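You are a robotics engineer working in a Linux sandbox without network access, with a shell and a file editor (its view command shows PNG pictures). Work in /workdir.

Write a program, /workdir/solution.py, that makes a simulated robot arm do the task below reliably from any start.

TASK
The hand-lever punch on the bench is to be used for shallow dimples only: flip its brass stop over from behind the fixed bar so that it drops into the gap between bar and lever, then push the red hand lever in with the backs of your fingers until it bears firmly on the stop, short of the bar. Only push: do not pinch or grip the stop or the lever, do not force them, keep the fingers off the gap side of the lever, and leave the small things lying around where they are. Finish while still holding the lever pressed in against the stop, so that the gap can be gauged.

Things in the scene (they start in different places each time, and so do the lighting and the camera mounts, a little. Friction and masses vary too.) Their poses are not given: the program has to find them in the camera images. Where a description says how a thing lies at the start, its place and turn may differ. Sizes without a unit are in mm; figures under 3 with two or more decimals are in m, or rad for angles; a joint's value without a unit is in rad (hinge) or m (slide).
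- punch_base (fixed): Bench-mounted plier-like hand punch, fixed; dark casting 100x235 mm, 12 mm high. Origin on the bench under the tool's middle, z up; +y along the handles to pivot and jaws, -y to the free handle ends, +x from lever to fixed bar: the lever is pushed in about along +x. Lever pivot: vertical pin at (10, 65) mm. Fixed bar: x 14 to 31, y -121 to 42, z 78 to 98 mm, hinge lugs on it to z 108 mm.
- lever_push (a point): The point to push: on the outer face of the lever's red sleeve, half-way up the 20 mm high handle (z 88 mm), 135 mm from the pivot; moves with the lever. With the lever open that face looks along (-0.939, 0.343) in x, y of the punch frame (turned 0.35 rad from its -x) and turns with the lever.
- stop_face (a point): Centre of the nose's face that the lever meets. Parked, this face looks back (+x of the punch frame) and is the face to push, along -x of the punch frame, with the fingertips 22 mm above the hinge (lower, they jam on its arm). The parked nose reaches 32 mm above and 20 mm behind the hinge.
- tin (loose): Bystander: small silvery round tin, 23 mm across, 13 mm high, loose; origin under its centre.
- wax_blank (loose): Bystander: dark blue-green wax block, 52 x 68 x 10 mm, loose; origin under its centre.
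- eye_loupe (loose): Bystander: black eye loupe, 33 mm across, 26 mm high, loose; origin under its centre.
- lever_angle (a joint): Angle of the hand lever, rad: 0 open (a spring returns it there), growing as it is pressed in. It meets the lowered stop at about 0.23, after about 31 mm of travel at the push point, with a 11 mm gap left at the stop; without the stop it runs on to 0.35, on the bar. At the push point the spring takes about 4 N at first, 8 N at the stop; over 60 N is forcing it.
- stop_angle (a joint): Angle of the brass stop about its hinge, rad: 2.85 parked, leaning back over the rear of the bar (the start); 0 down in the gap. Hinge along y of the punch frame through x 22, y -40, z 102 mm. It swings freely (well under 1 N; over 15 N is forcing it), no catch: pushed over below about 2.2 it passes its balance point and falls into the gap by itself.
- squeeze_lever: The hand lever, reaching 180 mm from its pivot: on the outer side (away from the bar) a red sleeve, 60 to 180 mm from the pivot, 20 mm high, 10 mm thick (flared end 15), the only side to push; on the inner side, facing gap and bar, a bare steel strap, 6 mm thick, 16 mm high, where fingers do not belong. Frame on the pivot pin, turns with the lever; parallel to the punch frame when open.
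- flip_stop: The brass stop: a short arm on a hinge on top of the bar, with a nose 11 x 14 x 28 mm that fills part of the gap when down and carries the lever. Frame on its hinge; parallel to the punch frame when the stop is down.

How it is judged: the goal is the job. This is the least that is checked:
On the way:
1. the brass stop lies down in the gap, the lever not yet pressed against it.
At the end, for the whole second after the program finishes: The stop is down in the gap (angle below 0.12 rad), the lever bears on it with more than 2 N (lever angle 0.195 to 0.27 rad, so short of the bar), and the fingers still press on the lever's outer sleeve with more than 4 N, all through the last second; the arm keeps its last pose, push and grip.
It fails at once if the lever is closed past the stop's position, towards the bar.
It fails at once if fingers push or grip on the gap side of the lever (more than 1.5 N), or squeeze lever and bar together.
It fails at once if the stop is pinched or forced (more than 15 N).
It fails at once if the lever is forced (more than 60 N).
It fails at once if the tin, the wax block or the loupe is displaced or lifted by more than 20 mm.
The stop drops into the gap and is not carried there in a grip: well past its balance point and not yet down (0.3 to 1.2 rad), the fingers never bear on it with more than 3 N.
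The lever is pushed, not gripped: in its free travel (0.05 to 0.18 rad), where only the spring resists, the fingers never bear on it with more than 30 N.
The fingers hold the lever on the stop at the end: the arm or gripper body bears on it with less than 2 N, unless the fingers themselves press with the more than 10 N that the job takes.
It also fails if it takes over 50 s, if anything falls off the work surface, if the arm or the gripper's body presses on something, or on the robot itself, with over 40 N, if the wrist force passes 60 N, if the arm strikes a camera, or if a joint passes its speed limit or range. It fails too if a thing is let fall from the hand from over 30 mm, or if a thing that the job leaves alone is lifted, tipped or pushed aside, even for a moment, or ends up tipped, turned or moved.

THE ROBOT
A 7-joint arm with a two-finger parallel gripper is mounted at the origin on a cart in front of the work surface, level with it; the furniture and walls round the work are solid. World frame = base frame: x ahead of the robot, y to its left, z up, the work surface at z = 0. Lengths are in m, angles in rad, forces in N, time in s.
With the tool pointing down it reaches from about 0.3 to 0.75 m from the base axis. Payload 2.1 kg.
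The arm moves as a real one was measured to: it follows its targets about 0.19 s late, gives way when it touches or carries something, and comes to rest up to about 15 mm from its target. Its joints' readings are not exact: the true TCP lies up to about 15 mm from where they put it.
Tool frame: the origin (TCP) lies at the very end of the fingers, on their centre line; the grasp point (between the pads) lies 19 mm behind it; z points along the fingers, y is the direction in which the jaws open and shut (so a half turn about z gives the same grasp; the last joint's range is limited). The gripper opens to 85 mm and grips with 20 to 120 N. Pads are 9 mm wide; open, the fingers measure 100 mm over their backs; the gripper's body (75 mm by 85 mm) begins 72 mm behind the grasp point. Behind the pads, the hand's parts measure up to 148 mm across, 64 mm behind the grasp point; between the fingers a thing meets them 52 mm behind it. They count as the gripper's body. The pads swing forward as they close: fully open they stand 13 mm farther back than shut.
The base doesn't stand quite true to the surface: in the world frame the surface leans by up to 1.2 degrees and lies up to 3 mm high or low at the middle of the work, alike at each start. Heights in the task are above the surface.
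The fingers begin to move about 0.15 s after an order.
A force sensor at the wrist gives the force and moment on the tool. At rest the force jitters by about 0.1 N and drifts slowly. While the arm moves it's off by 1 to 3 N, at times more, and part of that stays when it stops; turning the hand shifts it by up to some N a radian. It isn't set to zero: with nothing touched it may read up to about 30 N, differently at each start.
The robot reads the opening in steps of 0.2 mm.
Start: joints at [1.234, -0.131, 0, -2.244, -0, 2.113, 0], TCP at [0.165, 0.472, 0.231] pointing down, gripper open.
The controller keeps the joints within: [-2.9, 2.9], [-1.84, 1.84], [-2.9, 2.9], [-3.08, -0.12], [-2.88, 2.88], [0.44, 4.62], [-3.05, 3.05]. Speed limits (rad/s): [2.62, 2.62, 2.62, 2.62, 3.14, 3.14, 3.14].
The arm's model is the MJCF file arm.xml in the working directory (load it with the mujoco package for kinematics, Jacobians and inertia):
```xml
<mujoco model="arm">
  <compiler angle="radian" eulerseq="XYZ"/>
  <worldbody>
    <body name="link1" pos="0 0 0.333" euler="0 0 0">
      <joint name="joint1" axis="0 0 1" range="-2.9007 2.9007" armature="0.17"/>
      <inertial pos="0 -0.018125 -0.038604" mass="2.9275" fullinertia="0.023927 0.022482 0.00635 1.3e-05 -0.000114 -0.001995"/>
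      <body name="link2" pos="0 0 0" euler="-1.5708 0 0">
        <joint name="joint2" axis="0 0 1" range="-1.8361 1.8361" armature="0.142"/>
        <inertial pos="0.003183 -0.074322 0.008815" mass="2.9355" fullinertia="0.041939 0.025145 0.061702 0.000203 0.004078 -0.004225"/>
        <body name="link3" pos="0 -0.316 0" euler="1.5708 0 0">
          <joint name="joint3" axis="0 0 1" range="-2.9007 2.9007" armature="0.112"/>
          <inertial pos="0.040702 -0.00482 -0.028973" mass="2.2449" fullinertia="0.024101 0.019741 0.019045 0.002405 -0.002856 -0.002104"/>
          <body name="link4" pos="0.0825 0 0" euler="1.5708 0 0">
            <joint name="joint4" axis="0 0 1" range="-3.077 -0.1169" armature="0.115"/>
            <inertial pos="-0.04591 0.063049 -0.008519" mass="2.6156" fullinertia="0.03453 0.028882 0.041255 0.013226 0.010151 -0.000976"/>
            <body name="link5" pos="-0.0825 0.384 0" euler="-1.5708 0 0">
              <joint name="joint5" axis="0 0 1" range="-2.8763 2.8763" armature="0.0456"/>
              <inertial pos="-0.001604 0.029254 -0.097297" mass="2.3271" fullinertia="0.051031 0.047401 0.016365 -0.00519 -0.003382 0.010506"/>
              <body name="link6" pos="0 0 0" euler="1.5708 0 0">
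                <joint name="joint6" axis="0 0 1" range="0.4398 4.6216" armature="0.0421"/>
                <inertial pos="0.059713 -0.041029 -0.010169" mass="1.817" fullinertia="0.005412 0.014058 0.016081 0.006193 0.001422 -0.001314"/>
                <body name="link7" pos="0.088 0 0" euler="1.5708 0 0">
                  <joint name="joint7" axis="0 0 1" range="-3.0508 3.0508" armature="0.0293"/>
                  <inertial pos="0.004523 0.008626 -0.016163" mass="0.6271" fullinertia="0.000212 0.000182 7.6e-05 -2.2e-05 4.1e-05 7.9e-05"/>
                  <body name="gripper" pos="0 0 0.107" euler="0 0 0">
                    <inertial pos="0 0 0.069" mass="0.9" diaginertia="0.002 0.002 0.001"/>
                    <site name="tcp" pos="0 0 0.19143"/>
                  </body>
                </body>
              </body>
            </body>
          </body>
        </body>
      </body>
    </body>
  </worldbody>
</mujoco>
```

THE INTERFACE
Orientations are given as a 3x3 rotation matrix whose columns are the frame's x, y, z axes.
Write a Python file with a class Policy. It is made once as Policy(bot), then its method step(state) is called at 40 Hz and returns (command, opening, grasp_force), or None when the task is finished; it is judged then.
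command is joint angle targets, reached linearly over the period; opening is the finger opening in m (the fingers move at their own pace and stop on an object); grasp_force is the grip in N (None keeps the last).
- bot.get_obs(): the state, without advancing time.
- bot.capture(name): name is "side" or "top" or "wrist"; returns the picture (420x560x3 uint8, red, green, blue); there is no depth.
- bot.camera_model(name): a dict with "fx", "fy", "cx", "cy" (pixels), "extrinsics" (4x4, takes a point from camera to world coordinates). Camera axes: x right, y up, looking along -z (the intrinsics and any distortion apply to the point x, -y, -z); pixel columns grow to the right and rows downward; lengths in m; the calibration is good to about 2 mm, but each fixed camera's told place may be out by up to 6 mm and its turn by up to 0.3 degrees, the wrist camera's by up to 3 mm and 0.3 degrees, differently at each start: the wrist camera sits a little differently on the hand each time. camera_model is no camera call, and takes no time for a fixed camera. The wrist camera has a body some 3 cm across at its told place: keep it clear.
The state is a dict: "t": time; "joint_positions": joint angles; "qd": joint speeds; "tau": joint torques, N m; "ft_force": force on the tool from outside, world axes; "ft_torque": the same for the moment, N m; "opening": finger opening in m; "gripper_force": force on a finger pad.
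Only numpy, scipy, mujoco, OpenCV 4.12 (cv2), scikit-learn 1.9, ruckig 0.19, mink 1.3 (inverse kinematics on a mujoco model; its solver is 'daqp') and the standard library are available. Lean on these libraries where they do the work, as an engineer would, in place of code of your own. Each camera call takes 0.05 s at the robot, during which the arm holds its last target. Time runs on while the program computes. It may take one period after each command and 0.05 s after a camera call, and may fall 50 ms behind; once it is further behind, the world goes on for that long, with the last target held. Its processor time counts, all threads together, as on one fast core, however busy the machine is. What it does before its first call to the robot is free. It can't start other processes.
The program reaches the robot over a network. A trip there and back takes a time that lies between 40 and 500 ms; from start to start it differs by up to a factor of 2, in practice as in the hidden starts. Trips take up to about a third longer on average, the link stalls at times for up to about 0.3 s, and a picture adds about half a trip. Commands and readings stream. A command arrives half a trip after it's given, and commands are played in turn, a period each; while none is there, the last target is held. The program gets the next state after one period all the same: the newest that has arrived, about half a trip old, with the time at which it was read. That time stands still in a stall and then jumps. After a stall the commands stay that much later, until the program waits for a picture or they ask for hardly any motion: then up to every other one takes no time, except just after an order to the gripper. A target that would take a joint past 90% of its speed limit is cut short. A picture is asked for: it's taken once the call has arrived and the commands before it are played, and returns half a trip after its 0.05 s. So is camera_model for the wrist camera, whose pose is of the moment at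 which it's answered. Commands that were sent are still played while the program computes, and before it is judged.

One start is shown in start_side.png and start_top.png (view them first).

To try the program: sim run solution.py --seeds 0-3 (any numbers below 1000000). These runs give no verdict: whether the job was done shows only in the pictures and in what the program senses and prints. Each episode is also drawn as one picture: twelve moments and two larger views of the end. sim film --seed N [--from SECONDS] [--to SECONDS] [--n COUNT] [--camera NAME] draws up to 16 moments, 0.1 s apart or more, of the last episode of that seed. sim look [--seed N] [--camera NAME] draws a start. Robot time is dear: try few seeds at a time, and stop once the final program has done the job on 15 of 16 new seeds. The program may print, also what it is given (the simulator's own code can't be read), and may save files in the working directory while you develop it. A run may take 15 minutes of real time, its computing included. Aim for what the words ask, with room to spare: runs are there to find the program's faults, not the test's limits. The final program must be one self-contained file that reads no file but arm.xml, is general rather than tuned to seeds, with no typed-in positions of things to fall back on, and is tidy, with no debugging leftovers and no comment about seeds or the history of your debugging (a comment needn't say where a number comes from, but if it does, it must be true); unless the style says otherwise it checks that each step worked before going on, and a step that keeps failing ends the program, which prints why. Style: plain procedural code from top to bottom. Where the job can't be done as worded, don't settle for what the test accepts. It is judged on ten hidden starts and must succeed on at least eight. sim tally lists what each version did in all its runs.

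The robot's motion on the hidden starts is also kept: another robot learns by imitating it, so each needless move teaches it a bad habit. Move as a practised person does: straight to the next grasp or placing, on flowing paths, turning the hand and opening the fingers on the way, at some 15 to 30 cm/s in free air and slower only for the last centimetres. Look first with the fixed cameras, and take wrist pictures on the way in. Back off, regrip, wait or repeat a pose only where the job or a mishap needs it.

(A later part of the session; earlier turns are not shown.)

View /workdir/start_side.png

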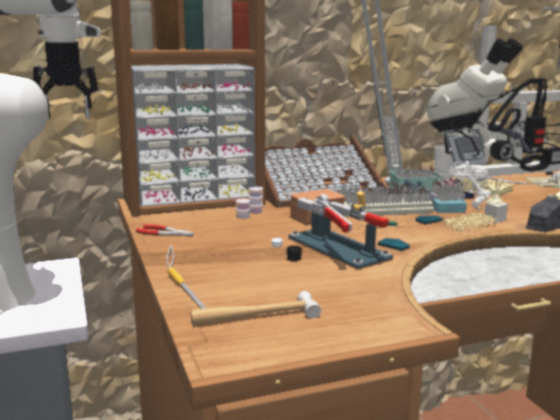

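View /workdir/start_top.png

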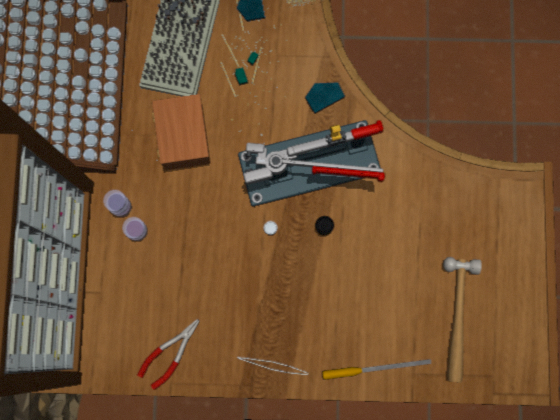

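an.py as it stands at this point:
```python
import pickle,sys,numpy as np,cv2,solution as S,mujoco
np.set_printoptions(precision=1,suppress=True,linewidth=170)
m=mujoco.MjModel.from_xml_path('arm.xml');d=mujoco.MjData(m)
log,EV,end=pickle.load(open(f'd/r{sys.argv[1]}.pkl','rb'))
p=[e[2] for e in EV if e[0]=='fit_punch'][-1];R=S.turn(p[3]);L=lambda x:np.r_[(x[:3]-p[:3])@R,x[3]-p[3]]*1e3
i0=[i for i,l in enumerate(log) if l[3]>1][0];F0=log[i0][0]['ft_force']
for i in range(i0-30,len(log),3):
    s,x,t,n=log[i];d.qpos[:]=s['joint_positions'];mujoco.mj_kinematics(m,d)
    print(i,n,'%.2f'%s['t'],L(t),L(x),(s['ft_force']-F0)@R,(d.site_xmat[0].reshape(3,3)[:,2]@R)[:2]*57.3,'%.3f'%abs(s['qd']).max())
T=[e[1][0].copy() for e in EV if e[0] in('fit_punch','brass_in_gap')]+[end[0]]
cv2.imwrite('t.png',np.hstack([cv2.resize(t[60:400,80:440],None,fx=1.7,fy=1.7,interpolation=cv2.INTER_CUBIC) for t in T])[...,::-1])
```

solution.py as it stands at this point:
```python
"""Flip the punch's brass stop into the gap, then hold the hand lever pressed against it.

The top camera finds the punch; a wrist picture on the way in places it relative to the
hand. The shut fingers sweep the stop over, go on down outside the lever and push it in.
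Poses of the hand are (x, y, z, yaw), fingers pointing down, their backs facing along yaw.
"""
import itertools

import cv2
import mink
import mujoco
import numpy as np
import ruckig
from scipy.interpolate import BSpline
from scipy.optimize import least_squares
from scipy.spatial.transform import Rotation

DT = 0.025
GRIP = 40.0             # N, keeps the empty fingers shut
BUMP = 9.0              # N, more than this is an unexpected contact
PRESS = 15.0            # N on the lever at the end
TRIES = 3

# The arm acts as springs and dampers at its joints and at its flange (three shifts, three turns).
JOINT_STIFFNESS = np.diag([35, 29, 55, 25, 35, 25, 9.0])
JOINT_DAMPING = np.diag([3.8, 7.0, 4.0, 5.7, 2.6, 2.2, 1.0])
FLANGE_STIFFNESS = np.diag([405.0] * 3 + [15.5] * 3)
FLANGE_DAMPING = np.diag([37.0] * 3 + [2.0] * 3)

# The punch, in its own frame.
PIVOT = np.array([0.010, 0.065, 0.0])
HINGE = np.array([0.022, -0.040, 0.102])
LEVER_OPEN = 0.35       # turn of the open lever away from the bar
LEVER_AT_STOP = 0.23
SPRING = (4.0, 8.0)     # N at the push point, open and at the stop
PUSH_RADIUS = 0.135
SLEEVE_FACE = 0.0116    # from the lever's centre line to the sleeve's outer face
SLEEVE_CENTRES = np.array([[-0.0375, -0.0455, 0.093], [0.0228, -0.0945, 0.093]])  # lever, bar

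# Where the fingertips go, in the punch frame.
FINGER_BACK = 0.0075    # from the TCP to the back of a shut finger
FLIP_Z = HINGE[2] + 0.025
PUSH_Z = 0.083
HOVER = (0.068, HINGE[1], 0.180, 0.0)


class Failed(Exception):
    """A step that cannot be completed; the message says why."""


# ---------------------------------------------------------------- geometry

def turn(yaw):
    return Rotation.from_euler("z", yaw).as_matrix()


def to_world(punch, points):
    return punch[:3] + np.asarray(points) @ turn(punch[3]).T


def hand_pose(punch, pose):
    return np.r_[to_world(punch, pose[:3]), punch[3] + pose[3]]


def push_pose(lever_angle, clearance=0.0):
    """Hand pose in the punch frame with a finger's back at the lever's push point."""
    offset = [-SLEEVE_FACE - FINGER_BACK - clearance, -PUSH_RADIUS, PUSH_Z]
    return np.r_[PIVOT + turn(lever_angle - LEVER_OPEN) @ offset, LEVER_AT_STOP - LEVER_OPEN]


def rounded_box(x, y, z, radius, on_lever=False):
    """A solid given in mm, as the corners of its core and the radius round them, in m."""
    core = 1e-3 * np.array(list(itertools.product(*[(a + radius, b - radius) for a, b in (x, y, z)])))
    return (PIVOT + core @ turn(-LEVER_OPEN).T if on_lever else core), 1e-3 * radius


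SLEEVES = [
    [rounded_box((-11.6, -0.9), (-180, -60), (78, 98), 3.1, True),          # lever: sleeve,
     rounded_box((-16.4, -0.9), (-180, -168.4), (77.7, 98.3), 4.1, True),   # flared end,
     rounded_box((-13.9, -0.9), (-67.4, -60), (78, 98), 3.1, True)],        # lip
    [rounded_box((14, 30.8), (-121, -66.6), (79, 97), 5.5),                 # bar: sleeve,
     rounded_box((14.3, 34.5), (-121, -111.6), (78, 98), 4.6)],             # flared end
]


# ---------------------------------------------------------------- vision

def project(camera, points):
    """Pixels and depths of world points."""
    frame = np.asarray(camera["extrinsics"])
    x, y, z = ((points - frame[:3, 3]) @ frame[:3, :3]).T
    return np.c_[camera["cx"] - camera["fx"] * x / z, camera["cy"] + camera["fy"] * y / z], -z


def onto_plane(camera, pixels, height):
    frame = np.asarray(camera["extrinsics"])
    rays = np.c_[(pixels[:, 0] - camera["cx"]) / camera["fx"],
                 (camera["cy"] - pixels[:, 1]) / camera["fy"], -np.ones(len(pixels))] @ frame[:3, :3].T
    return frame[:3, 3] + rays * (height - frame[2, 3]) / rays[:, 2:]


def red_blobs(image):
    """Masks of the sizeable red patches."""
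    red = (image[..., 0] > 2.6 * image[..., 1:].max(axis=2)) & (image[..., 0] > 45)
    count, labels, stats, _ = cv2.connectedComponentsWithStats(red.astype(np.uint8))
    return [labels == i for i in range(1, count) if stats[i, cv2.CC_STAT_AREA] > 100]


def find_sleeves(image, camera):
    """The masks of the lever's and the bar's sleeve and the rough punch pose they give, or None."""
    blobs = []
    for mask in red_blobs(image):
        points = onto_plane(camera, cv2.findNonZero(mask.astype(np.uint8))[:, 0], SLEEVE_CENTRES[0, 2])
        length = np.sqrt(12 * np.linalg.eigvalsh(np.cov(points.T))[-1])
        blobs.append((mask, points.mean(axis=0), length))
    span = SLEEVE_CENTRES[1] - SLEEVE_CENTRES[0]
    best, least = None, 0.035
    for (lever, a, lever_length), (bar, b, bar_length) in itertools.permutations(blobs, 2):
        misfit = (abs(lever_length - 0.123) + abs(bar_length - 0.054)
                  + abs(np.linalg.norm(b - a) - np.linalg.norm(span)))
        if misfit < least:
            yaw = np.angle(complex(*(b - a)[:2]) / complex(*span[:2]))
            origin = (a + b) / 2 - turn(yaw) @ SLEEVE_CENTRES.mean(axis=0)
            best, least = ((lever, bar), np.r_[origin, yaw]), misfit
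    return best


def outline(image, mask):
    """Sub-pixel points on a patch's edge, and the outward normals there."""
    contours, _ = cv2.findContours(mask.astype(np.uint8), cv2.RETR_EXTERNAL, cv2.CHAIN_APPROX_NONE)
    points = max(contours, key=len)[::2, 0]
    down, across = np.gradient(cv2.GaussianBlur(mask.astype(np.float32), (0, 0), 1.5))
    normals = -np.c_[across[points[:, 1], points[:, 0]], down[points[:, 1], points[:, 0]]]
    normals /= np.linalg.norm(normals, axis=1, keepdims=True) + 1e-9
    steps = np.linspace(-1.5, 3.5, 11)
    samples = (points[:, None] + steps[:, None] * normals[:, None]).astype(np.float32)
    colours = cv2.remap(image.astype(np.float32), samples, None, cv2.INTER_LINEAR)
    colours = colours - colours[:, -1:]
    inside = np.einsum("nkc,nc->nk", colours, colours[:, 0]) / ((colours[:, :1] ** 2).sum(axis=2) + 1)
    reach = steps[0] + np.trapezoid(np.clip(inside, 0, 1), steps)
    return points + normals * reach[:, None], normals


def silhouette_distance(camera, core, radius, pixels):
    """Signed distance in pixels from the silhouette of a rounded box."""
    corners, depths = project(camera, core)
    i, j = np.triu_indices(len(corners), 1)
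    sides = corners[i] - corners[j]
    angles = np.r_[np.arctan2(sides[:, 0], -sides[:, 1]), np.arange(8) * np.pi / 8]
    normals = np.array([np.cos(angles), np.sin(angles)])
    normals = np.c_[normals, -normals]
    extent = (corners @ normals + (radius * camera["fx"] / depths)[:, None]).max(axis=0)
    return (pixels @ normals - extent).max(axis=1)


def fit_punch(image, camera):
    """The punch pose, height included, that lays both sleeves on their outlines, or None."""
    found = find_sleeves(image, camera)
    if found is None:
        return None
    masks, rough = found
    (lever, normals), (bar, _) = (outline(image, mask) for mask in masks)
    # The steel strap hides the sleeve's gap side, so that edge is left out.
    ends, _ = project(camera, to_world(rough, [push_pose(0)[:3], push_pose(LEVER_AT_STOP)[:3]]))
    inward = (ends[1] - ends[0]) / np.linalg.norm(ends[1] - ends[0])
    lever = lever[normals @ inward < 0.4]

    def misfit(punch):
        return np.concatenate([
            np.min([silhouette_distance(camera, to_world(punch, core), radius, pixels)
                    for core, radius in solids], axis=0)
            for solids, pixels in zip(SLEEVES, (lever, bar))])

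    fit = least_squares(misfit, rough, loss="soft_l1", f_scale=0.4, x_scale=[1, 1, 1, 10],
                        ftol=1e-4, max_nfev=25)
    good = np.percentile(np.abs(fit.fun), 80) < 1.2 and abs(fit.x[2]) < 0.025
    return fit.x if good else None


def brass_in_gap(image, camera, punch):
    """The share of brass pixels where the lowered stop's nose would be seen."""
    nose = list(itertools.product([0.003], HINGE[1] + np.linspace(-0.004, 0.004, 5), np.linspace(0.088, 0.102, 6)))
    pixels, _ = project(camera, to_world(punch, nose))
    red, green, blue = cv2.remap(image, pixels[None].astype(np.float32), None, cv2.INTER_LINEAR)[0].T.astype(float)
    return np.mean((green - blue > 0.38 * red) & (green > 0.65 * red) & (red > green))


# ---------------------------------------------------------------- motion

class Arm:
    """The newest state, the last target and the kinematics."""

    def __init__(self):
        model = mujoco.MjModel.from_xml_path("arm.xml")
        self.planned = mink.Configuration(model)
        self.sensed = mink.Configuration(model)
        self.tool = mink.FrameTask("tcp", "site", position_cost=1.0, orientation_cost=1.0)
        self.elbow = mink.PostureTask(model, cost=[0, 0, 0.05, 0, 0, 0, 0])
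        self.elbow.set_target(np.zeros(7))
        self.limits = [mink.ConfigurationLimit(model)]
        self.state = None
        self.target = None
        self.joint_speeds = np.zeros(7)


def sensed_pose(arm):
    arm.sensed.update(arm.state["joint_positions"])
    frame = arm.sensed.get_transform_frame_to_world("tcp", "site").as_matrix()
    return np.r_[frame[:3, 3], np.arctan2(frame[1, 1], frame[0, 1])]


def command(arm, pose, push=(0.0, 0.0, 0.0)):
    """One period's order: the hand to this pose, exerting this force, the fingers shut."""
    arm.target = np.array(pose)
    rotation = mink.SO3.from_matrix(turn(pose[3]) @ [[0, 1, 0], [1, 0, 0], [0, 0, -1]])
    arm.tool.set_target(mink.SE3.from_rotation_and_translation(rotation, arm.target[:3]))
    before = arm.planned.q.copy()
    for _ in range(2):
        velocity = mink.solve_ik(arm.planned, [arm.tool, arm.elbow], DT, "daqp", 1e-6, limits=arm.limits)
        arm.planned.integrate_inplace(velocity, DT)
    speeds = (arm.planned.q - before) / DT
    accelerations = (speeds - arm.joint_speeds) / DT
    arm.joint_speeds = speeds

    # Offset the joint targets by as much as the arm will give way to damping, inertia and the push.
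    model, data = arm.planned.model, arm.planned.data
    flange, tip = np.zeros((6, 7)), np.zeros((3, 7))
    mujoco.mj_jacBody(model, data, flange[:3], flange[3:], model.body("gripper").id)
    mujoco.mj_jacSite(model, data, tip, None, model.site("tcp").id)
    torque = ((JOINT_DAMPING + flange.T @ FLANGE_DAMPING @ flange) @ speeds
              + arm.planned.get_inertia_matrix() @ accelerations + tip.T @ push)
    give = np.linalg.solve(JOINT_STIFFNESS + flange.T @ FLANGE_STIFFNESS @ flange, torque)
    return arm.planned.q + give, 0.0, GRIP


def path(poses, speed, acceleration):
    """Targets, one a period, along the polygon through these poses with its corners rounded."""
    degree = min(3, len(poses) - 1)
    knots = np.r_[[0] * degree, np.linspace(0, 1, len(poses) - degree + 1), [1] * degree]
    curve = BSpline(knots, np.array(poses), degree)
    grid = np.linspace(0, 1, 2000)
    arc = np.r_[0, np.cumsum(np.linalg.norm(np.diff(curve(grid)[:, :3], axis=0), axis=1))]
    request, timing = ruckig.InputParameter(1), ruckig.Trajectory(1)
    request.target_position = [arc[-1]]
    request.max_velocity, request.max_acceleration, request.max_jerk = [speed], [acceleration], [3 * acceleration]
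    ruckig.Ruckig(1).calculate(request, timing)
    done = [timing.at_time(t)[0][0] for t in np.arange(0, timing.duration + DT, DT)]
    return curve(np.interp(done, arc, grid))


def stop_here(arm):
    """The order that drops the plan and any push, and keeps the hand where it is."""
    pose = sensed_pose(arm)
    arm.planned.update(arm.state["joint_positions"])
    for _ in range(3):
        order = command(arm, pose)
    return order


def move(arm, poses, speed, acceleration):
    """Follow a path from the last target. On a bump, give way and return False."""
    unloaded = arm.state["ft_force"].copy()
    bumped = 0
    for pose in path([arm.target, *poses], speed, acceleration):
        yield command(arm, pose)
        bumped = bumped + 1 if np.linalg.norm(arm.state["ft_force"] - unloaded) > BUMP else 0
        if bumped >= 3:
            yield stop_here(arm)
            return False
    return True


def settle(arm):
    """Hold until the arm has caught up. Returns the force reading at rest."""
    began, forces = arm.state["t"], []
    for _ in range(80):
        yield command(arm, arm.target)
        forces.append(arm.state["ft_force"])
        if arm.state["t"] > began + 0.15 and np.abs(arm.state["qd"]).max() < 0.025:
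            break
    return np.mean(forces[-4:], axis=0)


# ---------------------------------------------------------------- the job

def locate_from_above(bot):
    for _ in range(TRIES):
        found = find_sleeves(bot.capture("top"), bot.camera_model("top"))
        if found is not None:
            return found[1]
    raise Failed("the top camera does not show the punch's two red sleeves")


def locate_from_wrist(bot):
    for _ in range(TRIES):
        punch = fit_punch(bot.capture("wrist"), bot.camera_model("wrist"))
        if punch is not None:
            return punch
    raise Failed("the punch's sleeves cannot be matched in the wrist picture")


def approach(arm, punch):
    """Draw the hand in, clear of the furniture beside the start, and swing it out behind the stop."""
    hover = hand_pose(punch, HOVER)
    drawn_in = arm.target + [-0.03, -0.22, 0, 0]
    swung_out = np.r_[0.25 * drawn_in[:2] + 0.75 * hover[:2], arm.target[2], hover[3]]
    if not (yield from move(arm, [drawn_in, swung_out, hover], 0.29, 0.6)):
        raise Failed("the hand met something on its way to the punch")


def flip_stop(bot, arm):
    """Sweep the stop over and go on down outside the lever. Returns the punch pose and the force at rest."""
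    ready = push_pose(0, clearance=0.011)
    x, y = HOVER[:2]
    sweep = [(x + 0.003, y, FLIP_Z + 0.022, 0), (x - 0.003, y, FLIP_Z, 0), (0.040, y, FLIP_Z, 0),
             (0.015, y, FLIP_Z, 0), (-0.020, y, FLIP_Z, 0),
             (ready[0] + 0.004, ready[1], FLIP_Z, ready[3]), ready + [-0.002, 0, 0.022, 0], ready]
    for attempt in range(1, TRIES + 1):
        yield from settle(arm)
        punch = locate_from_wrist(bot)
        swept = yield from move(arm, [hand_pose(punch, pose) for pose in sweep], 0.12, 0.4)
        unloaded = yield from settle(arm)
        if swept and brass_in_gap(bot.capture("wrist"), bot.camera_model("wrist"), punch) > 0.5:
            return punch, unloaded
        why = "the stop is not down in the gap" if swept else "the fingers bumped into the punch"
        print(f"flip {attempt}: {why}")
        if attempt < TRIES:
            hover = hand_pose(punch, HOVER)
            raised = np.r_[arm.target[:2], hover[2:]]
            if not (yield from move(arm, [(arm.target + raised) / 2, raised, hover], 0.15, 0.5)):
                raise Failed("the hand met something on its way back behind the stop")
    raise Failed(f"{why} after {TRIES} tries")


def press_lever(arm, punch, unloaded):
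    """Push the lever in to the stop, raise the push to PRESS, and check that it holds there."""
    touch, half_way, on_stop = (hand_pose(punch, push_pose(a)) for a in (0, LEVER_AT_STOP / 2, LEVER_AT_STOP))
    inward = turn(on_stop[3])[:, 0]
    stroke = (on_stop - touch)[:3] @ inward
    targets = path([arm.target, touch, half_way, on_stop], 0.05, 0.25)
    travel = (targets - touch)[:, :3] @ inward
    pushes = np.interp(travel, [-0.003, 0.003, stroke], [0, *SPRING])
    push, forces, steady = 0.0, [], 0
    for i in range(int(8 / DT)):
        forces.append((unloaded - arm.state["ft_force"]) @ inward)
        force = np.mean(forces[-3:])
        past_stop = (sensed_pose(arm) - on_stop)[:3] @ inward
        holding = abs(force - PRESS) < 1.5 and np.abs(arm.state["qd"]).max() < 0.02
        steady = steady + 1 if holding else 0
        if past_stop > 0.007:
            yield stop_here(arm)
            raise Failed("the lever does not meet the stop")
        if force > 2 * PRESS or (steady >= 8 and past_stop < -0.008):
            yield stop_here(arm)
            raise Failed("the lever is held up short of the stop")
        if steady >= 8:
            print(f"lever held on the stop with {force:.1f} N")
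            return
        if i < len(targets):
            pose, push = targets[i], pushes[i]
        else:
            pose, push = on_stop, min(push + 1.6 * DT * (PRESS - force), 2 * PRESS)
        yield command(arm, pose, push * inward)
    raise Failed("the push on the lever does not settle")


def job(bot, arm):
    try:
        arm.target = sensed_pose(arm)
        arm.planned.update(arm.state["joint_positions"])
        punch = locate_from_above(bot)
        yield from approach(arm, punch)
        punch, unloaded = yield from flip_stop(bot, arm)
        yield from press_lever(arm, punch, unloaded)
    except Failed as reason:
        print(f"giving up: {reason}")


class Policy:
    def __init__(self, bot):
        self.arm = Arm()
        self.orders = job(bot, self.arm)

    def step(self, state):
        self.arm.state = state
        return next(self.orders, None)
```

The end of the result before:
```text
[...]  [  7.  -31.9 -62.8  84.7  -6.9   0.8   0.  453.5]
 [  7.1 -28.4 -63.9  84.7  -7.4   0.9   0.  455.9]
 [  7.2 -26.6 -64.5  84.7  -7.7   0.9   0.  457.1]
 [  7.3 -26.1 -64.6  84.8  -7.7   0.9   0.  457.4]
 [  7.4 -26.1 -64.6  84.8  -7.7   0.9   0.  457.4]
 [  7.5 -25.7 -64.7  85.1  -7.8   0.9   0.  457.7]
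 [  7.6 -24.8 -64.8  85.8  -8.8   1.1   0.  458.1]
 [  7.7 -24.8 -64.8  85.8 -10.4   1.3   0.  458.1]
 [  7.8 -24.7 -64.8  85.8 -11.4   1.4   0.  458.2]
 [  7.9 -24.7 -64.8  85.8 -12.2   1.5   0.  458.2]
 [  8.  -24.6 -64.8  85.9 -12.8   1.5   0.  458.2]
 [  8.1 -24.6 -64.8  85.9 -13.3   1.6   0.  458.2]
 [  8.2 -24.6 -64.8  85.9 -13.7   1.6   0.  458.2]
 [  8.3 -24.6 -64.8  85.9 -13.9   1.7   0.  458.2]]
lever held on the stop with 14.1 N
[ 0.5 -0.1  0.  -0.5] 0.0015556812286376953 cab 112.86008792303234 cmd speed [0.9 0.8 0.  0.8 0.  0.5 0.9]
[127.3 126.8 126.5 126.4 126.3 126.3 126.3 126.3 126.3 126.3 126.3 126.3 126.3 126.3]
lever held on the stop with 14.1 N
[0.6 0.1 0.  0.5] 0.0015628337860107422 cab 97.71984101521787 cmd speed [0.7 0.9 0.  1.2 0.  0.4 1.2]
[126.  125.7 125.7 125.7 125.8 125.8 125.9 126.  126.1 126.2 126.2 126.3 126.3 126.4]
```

```bash
cd /workdir; python - <<'E'
s=open('solution.py').read()
def rep(a,b):
    global s
    assert a in s,a
    s=s.replace(a,b)
rep("BUMP = 9.0              # N, more than this is an unexpected contact\n","")
rep("def move(arm, poses, speed, acceleration):","def move(arm, poses, speed, acceleration, bump):")
rep("On a bump, give way and return False.","On a force above bump, give way and return False.")
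rep("> BUMP","> bump")
rep("0.29, 0.6)","speed=0.29, acceleration=0.6, bump=20)")
rep("""        swept = yield from move(arm, [hand_pose(punch, pose) for pose in sweep], 0.12, 0.4)""","""        poses = [hand_pose(punch, pose) for pose in sweep]
        swept = yield from move(arm, poses, speed=0.12, acceleration=0.4, bump=9)""")
rep("""            if not (yield from move(arm, [(arm.target + raised) / 2, raised, hover], 0.15, 0.5)):""","""            poses = [(arm.target + raised) / 2, raised, hover]
            if not (yield from move(arm, poses, speed=0.15, acceleration=0.4, bump=20)):""")
rep("PUSH_Z = 0.083","PUSH_Z = 0.081")
open('solution.py','w').write(s)
E
cat > touch.py <<'E'

def job(bot,arm):
    arm.target = sensed_pose(arm);arm.planned.update(arm.state["joint_positions"])
    top=locate_from_above(bot)
    yield from approach(arm,top);yield from settle(arm)
    p=locate_from_wrist(bot)
    yield from move(arm,[hand_pose(p,(.06,0,.15,0)),hand_pose(p,(.0225,0,.15,0)),hand_pose(p,(.0225,0,.112,0))],.1,.4,9)
    f0=yield from settle(arm)
    for i in range(120):
        yield command(arm,arm.target-[0,0,.01*DT,0])
        if arm.state['ft_force'][2]-f0[2]>4:break
    print('fit-top',((p-top)*1e3).round(1),'touch',((sensed_pose(arm)-p)[:3]@turn(p[3])*1e3).round(1),i)
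E
cat solution.py touch.py > dev.py; sim run dev.py --seeds 2-5
```

```text
seed 2: ran (8.78 s)
  peaks (forces smoothed over 0.04 s; joint_speed as a share of its limit): {'wrist_N': 4.04, 'joint_speed': 0.32}
  printed:
    fit-top [  1.1  -4.5   8.2 -19.4] touch [21.9 -4.2 97.9] 75
seed 3: ran (9.38 s)
  peaks (forces smoothed over 0.04 s; joint_speed as a share of its limit): {'wrist_N': 5.92, 'joint_speed': 0.36}
  printed:
    fit-top [ 5.2  0.3 10.3 -7.1] touch [19.9 -0.9 95.9] 99
seed 4: ran (8.73 s)
  peaks (forces smoothed over 0.04 s; joint_speed as a share of its limit): {'wrist_N': 3.81, 'joint_speed': 0.33}
  printed:
    fit-top [11.2 -8.9  6.  -2.3] touch [ 22.4  -4.1 100.7] 67
seed 5: ran (8.48 s)
  peaks (forces smoothed over 0.04 s; joint_speed as a share of its limit): {'wrist_N': 4.08, 'joint_speed': 0.32}
  printed:
    fit-top [ 6.5 -7.2  6.4 -8. ] touch [20.9 -4.2 99.2] 72
seed 2 drawn, picture: /workdir/pics/film_15_2.png
seed 3 drawn, picture: /workdir/pics/film_15_3.png
seed 4 drawn, picture: /workdir/pics/film_15_4.png
seed 5 drawn, picture: /workdir/pics/film_15_5.png
4 run
```

```bash
cd /workdir; mkdir -p old; mv d/r*.pkl old/; cat solution.py tail.py > dev.py; sim run dev.py --seeds 4-7
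cat > sm.py <<'E'
import pickle,glob,numpy as np,cv2,solution as S,os
np.set_printoptions(precision=1,suppress=True,linewidth=190);T=[]
for f in sorted(glob.glob('d/r*.pkl')):
    log,EV,end=pickle.load(open(f,'rb'))
    p=[e[2] for e in EV if e[0]=='fit_punch'][-1];R=S.turn(p[3])
    X=np.array([(l[1][:3]-p[:3])@R*1e3 for l in log]);n=np.array([l[3] for l in log]);F=np.array([l[0]['ft_force'] for l in log])@R
    a=np.argmax(n>1);b=np.argmax(n==n.max());k=(n==n[a])&(X[:,0]<44)&(X[:,0]>15);k2=(n==n[a])&(X[:,2]<101)
    gap=((X[k2]/1e3-S.push_pose(0)[:3])@S.turn(-.35)[:,0]).max()*1e3
    print(f,'yaw %.2f'%p[3],'flip h',np.array([X[k,2].min(),X[k,2].max()])-102,'dy',np.array([X[k,1].min(),X[k,1].max()])+40,'F %.1f'%np.linalg.norm(F[k]-F[a],axis=1).max(),'gap %.1f'%gap,'end',X[-1]-S.push_pose(.23)[:3]*1e3,F[-1]-F[b],'max %.1f'%np.linalg.norm(F[b:]-F[b],axis=1).max(),'t %.1f'%log[-1][0]['t'])
    im=cv2.resize(end[0][170:340,150:350],None,fx=2,fy=2,interpolation=cv2.INTER_CUBIC);cv2.putText(im,f[3:9],(5,20),0,.6,(255,255,255),2);T.append(im)
while len(T)%4:T.append(T[0]*0)
cv2.imwrite('t.png',np.vstack([np.hstack(T[i:i+4]) for i in range(0,len(T),4)])[...,::-1])
E
python sm.py
```

View /workdir/t.png

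```text
seed 4: ran (11.04 s)
  peaks (forces smoothed over 0.04 s; joint_speed as a share of its limit): {'wrist_N': 13.9, 'joint_speed': 0.33}
  printed:
    lever held on the stop with 13.7 N
    log 5.9607 [('fit_punch', array([ 0.5525, -0.0535,  0.006 , -0.4678]), 0.036), ('brass_in_gap', np.float64(1.0), 0.0)]
seed 5: ran (10.62 s)
  peaks (forces smoothed over 0.04 s; joint_speed as a share of its limit): {'wrist_N': 13.78, 'joint_speed': 0.32}
  printed:
    lever held on the stop with 13.8 N
    log 1.1407 [('fit_punch', array([ 0.5082,  0.0027,  0.0064, -0.0173]), 0.034), ('brass_in_gap', np.float64(1.0), 0.0)]
seed 6: ran (10.82 s)
  peaks (forces smoothed over 0.04 s; joint_speed as a share of its limit): {'wrist_N': 13.92, 'joint_speed': 0.34}
  printed:
    lever held on the stop with 13.8 N
    log 2.6187 [('fit_punch', array([ 0.5411,  0.0251,  0.0093, -0.3571]), 0.035), ('brass_in_gap', np.float64(1.0), 0.0)]
seed 7: ran (10.94 s)
  peaks (forces smoothed over 0.04 s; joint_speed as a share of its limit): {'wrist_N': 14.27, 'joint_speed': 0.32}
  printed:
    lever held on the stop with 13.8 N
    log 1.4139 [('fit_punch', array([ 0.5924, -0.0414,  0.0084, -0.798 ]), 0.043), ('brass_in_gap', np.float64(1.0), 0.0)]
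seed 4 drawn, picture: /workdir/pics/film_19_4.png
seed 5 drawn, picture: /workdir/pics/film_19_5.png
seed 6 drawn, picture: /workdir/pics/film_19_6.png
seed 7 drawn, picture: /workdir/pics/film_19_7.png
4 run
d/r1.1407.pkl yaw -0.02 flip h [23.6 28. ] dy [1.4 1.6] F 8.4 gap -11.3 end [1.5 1.1 2.5] [-13.6   1.5  -0.3] max 13.8 t 9.1
d/r1.4139.pkl yaw -0.80 flip h [23.  26.8] dy [-1.7 -0.7] F 7.6 gap -7.5 end [-1.7 -0.5  2.6] [-13.6   2.1  -0.4] max 13.9 t 9.4
d/r2.6187.pkl yaw -0.36 flip h [23.  26.5] dy [-2.7 -2.3] F 7.8 gap -8.4 end [ 0.7 -0.2  2.4] [-13.6   0.7  -0.5] max 13.9 t 9.3
d/r5.9607.pkl yaw -0.47 flip h [23.5 28.3] dy [-1.4 -1.1] F 6.5 gap -8.4 end [-0.4  0.2  2.4] [-13.7   0.8  -0.2] max 13.8 t 9.5
```

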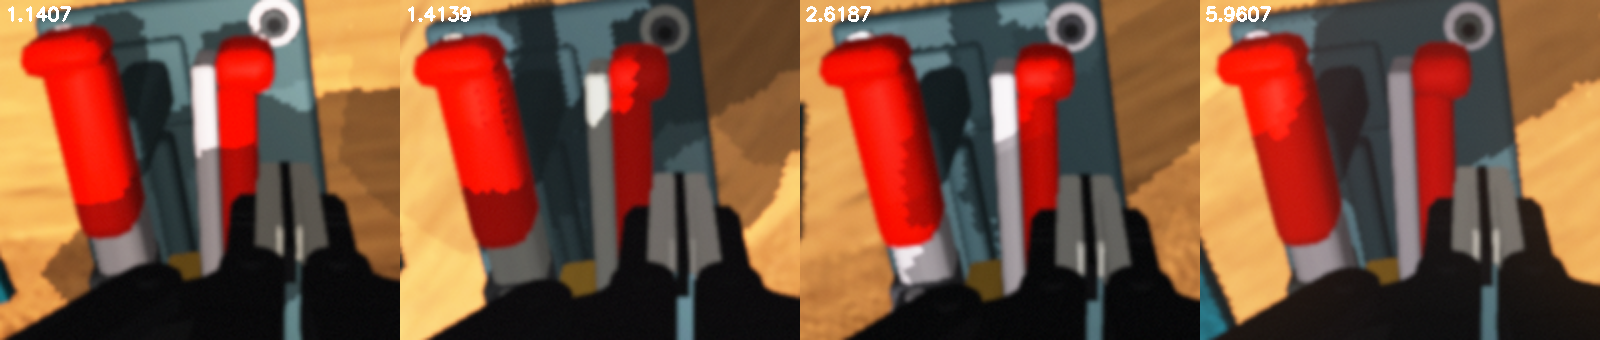

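```bash
cd /workdir; sed -i 's/range(i0-30,len(log),3)/range(i0+20,i0+58,1)/' an.py; python an.py 1.1407; python an.py 2.6187; sim film --seed 5 --from 4.9 --to 6.4 --n 16 --camera wrist
```

```text
154 3 4.12 [ 67.4 -37.9 152.5   2.2] [ 54.2 -31.5 170.5  -5.9] [-0.3  0.6  0.3] [-0.7 -0. ] 0.086
155 3 4.15 [ 67.6 -38.4 149.8   1.7] [ 54.6 -31.8 169.5  -6.2] [-0.3  0.2  0.3] [-0.7 -0.1] 0.104
156 3 4.17 [ 67.7 -38.9 147.    1.2] [ 55.  -32.2 168.2  -6.6] [-0.   0.   0.8] [-0.7 -0.1] 0.123
157 3 4.20 [ 67.5 -39.3 144.1   0.7] [ 55.5 -32.6 166.7  -7.1] [-0.2  0.3  0.8] [-0.7 -0.1] 0.141
158 3 4.22 [ 67.  -39.6 141.2   0.4] [ 56.1 -33.1 165.   -7.6] [0.6 0.3 0.7] [-0.7 -0.1] 0.156
159 3 4.25 [ 66.2 -39.9 138.3   0.2] [ 56.6 -33.6 163.   -8.2] [0.8 1.  1. ] [-0.7 -0.1] 0.172
160 3 4.28 [ 64.8 -40.  135.6   0. ] [ 57.2 -34.2 160.9  -8.7] [-0.2  0.9  0.4] [-0.7 -0.1] 0.184
161 3 4.30 [ 63.  -40.  133.2   0. ] [ 57.7 -34.8 158.6  -9.4] [-0.6  0.2  1.1] [-0.7 -0.1] 0.197
162 3 4.33 [ 60.8 -40.  131.2   0. ] [ 58.3 -35.4 156.2 -10. ] [0.3 0.3 1. ] [-0.7 -0.1] 0.205
163 3 4.35 [ 58.3 -40.  129.6  -0. ] [ 58.9 -36.  153.6 -10.6] [1.  0.6 1. ] [-0.7 -0.1] 0.209
164 3 4.38 [ 55.5 -40.  128.5   0. ] [ 59.4 -36.5 151.1 -11.2] [ 1.4 -0.4  0.4] [-0.7 -0.1] 0.212
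165 3 4.40 [ 52.6 -40.  127.8   0. ] [ 60.  -37.1 148.5 -11.7] [1.2 0.3 0.2] [-0.8 -0.1] 0.212
166 3 4.42 [ 49.6 -40.  127.3   0. ] [ 60.5 -37.5 145.9 -12.1] [1.6 0.1 0.8] [-0.8 -0.1] 0.216
167 3 4.45 [ 46.6 -40.  127.1   0. ] [ 60.7 -37.9 143.2 -12.5] [1.5 1.2 0.7] [-0.8 -0.1] 0.234
168 3 4.47 [ 43.6 -40.  127.    0. ] [ 60.6 -38.2 140.6 -12.8] [ 1.1  1.3 -0.3] [-0.8 -0.1] 0.252
169 3 4.50 [ 40.6 -40.  127.    0. ] [ 60.1 -38.4 138.  -13. ] [ 1.3  0.5 -0.5] [-0.8 -0.1] 0.263
170 3 4.53 [ 37.6 -40.  127.    0. ] [ 59.  -38.5 135.6 -13.1] [ 0.7  0.  -0.4] [-0.8 -0.1] 0.277
171 3 4.55 [ 34.6 -40.  127.    0. ] [ 57.5 -38.6 133.3 -13.1] [ 0.1 -0.3 -0.4] [-0.8 -0.1] 0.313
172 3 4.58 [ 31.6 -40.  127.    0. ] [ 55.6 -38.5 131.3 -13. ] [ 1.4  0.6 -0.7] [-0.8 -0.1] 0.343
173 3 4.60 [ 28.6 -40.  127.    0. ] [ 53.5 -38.5 129.5 -12.9] [ 1.3  0.6 -1.2] [-0.9 -0.1] 0.358
174 3 4.62 [ 25.6 -40.  127.    0. ] [ 51.2 -38.5 128.2 -12.8] [ 1.5  1.  -1.1] [-0.9 -0.1] 0.364
175 3 4.65 [ 22.6 -40.  127.    0. ] [ 48.8 -38.5 127.1 -12.8] [ 1.1  1.  -1.2] [-0.9 -0.1] 0.366
176 3 4.67 [ 19.6 -40.  127.    0. ] [ 46.3 -38.5 126.3 -12.8] [ 1.   0.5 -1.3] [-1.  -0.1] 0.364
177 3 4.70 [ 16.6 -40.  127.    0. ] [ 43.8 -38.5 125.7 -12.8] [ 0.4  0.4 -0.5] [-1. -0.] 0.365
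178 3 4.72 [ 13.6 -40.  127.    0. ] [ 42.2 -38.6 125.6 -12.8] [5.1 1.  6.6] [-0.9 -0.1] 0.350
179 3 4.75 [ 10.6 -40.  127.   -0. ] [ 41.9 -38.5 126.5 -12.6] [2.2 1.7 1.7] [-0.5 -0.1] 0.298
180 3 4.78 [  7.6 -40.  127.   -0.1] [ 40.2 -38.4 127.1 -12.6] [1.3 0.5 3.1] [-0.4 -0.1] 0.314
181 3 4.80 [  4.6 -40.  127.   -0.4] [ 38.5 -38.4 127.8 -12.5] [2.2 0.2 3.2] [-0.3 -0.1] 0.313
182 3 4.83 [  1.6 -40.1 127.   -1. ] [ 36.6 -38.4 128.6 -12.5] [1.5 0.7 1.6] [-0.2 -0.1] 0.330
183 3 4.85 [ -1.4 -40.2 127.   -1.9] [ 34.2 -38.4 129.2 -12.6] [0.4 1.4 2.9] [-0.2 -0.1] 0.353
184 3 4.88 [ -4.4 -40.3 127.   -3.2] [ 31.5 -38.4 129.7 -12.6] [0.  1.3 2.2] [-0.2 -0.1] 0.374
185 3 4.90 [ -7.4 -40.5 127.   -5. ] [ 28.4 -38.4 130.  -12.6] [0.7 1.6 0.5] [-0.3 -0.1] 0.402
186 3 4.92 [-10.3 -40.7 127.   -7.3] [ 25.  -38.4 129.9 -12.6] [ 0.6  1.1 -0.7] [-0.4 -0. ] 0.426
187 3 4.95 [-13.3 -41.  127.  -10.1] [ 21.4 -38.4 129.5 -12.7] [-0.1  1.1 -0.1] [-0.5 -0. ] 0.443
188 3 4.97 [-16.3 -41.3 127.  -13.5] [ 17.7 -38.4 129.  -12.7] [-0.6  1.1 -0.7] [-0.6 -0. ] 0.456
189 3 5.00 [-19.3 -41.7 127.  -17.5] [ 14.1 -38.4 128.4 -12.8] [-0.6  0.8 -0.9] [-0.7 -0. ] 0.457
190 3 5.03 [-22.3 -42.1 127.  -22.2] [ 10.4 -38.5 127.8 -13. ] [-0.2  1.4 -0.3] [-0.8  0. ] 0.458
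191 3 5.05 [-25.2 -42.6 127.  -27.5] [  6.8 -38.5 127.  -13.5] [-0.2  1.5 -0.8] [-0.9  0. ] 0.455
159 3 4.35 [ 67.9 -39.3 148.9   5.5] [ 57.1 -39.5 163.8  10.6] [-0.5  1.2  0.9] [-0.6 -0.3] 0.125
160 3 4.38 [ 67.9 -39.5 146.2   3.7] [ 57.6 -39.7 162.1   9.9] [-0.2  1.5  0.9] [-0.6 -0.3] 0.140
161 3 4.40 [ 67.6 -39.7 143.3   2.3] [ 58.2 -40.1 160.3   9. ] [-0.3  1.4  0.5] [-0.6 -0.3] 0.154
162 3 4.42 [ 66.9 -39.9 140.5   1.1] [ 58.8 -40.3 158.3   8.3] [-1.1  1.   0.7] [-0.6 -0.3] 0.167
163 3 4.46 [ 65.9 -39.9 137.7   0.4] [ 59.7 -40.7 155.4   7.3] [-0.4  0.9  0.1] [-0.6 -0.3] 0.180
164 3 4.48 [ 64.5 -40.  135.1   0.1] [ 60.3 -41.  153.    6.6] [-0.   0.   0.3] [-0.6 -0.4] 0.189
165 3 4.50 [ 62.6 -40.  132.8   0. ] [ 60.7 -41.1 151.5   6.2] [ 0.1 -0.5  0.3] [-0.6 -0.4] 0.190
166 3 4.53 [ 60.3 -40.  130.8   0. ] [ 61.5 -41.3 148.2   5.4] [-0.5 -0.2  0.4] [-0.6 -0.4] 0.203
167 3 4.55 [ 57.7 -40.  129.3   0. ] [ 61.8 -41.4 146.5   5.1] [-0.3 -0.1  0.5] [-0.7 -0.4] 0.215
168 3 4.58 [ 54.9 -40.  128.3   0. ] [ 62.  -41.5 143.    4.9] [ 0.7 -0.2  1. ] [-0.7 -0.4] 0.244
169 3 4.60 [ 52.  -40.  127.6   0. ] [ 61.9 -41.6 141.3   4.9] [ 0.8 -0.3  0.6] [-0.6 -0.4] 0.253
170 3 4.63 [ 49.  -40.  127.3   0. ] [ 61.  -41.6 137.8   5.2] [0.7 0.2 0.3] [-0.7 -0.4] 0.269
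171 3 4.66 [ 46.  -40.  127.1   0. ] [ 59.7 -41.8 135.3   5.7] [ 0.1 -0.4  0.6] [-0.7 -0.4] 0.296
172 3 4.67 [ 43. -40. 127.   0.] [ 58.7 -41.8 133.7   6.1] [0.6 0.1 0.7] [-0.7 -0.4] 0.313
173 3 4.71 [ 40. -40. 127.   0.] [ 56.2 -41.9 131.    7.2] [0.1 0.1 0.4] [-0.7 -0.4] 0.348
174 3 4.73 [ 37. -40. 127.   0.] [ 54.  -42.  129.3   8. ] [-0.2  0.6 -0.3] [-0.7 -0.4] 0.360
175 3 4.75 [ 34. -40. 127.   0.] [ 52.5 -42.1 128.3   8.6] [ 0.4  0.2 -0.2] [-0.8 -0.4] 0.363
176 3 4.78 [ 31. -40. 127.   0.] [ 49.3 -42.2 126.8   9.9] [0.3 0.3 0.1] [-0.8 -0.4] 0.361
177 3 4.81 [ 28. -40. 127.   0.] [ 46.9 -42.4 126.1  10.8] [ 0.6  0.7 -0.1] [-0.8 -0.4] 0.359
178 3 4.83 [ 25. -40. 127.   0.] [ 45.2 -42.5 125.7  11.4] [ 0.3  0.9 -0.1] [-0.9 -0.4] 0.358
179 3 4.85 [ 22. -40. 127.   0.] [ 42.8 -42.6 125.2  12.2] [ 0.1  0.6 -0.2] [-0.9 -0.3] 0.357
180 3 4.88 [ 19. -40. 127.   0.] [ 40.7 -42.7 125.   12.7] [4.  0.4 6.7] [-0.8 -0.3] 0.326
181 3 4.91 [ 16. -40. 127.   0.] [ 39.8 -42.4 126.1  13. ] [1.7 1.1 0.9] [-0.5 -0.2] 0.302
182 3 4.93 [ 13. -40. 127.  -0.] [ 37.8 -42.6 126.7  13.1] [1.6 1.6 2.7] [-0.4 -0.2] 0.325
183 3 4.95 [ 10. -40. 127.  -0.] [ 36.4 -42.6 127.   13.3] [1.4 1.7 3.8] [-0.4 -0.2] 0.326
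184 3 4.97 [  7.  -40.  127.   -0.2] [ 34.4 -42.4 127.7  13.5] [1.7 0.2 2.9] [-0.3 -0.1] 0.336
185 3 5.00 [  4.  -40.1 127.   -0.5] [ 31.8 -42.3 128.2  13.7] [1.5 0.4 1.9] [-0.3 -0.1] 0.359
186 3 5.03 [  1.  -40.1 127.   -1.2] [ 27.7 -42.4 128.5  14. ] [0.8 0.7 1.4] [-0.4 -0.2] 0.393
187 3 5.05 [ -2.  -40.2 127.   -2.2] [ 25.6 -42.4 128.5  14. ] [0.4 0.1 1.2] [-0.4 -0.2] 0.405
188 3 5.08 [ -5.  -40.3 127.   -3.6] [ 22.2 -42.4 128.3  14.2] [1.1 0.1 0.6] [-0.5 -0.2] 0.421
189 3 5.10 [ -8.  -40.5 127.   -5.4] [ 18.7 -42.4 127.9  14.4] [ 1.5 -0.3  0. ] [-0.6 -0.2] 0.428
190 3 5.13 [-11.  -40.7 127.   -7.8] [ 14.1 -42.5 127.3  14.5] [ 1.3  0.3 -0.6] [-0.7 -0.3] 0.434
191 3 5.16 [-14.  -41.  127.  -10.8] [ 10.6 -42.5 126.8  14.4] [0.4 0.7 0. ] [-0.8 -0.3] 0.434
192 3 5.17 [-17.  -41.4 127.  -14.3] [  8.3 -42.5 126.4  14.1] [ 0.3  0.1 -0. ] [-0.8 -0.3] 0.436
193 3 5.20 [-19.9 -41.8 127.  -18.5] [  4.9 -42.6 125.9  13.5] [-0.5  0.1 -0.5] [-0.8 -0.3] 0.433
194 3 5.22 [-22.9 -42.2 127.  -23.3] [  1.5 -42.6 125.4  12.5] [-1.  -0.2 -0.4] [-0.9 -0.3] 0.431
195 3 5.25 [-25.9 -42.7 127.  -28.7] [ -1.8 -42.8 125.   11. ] [-0.7  0.2 -0.8] [-0.9 -0.3] 0.426
196 3 5.28 [-28.8 -43.3 126.9 -34.6] [ -6.2 -43.  124.5   8.2] [-0.2  1.2 -0.5] [-1.  -0.4] 0.421
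picture: /workdir/pics/part_1_5.png
```

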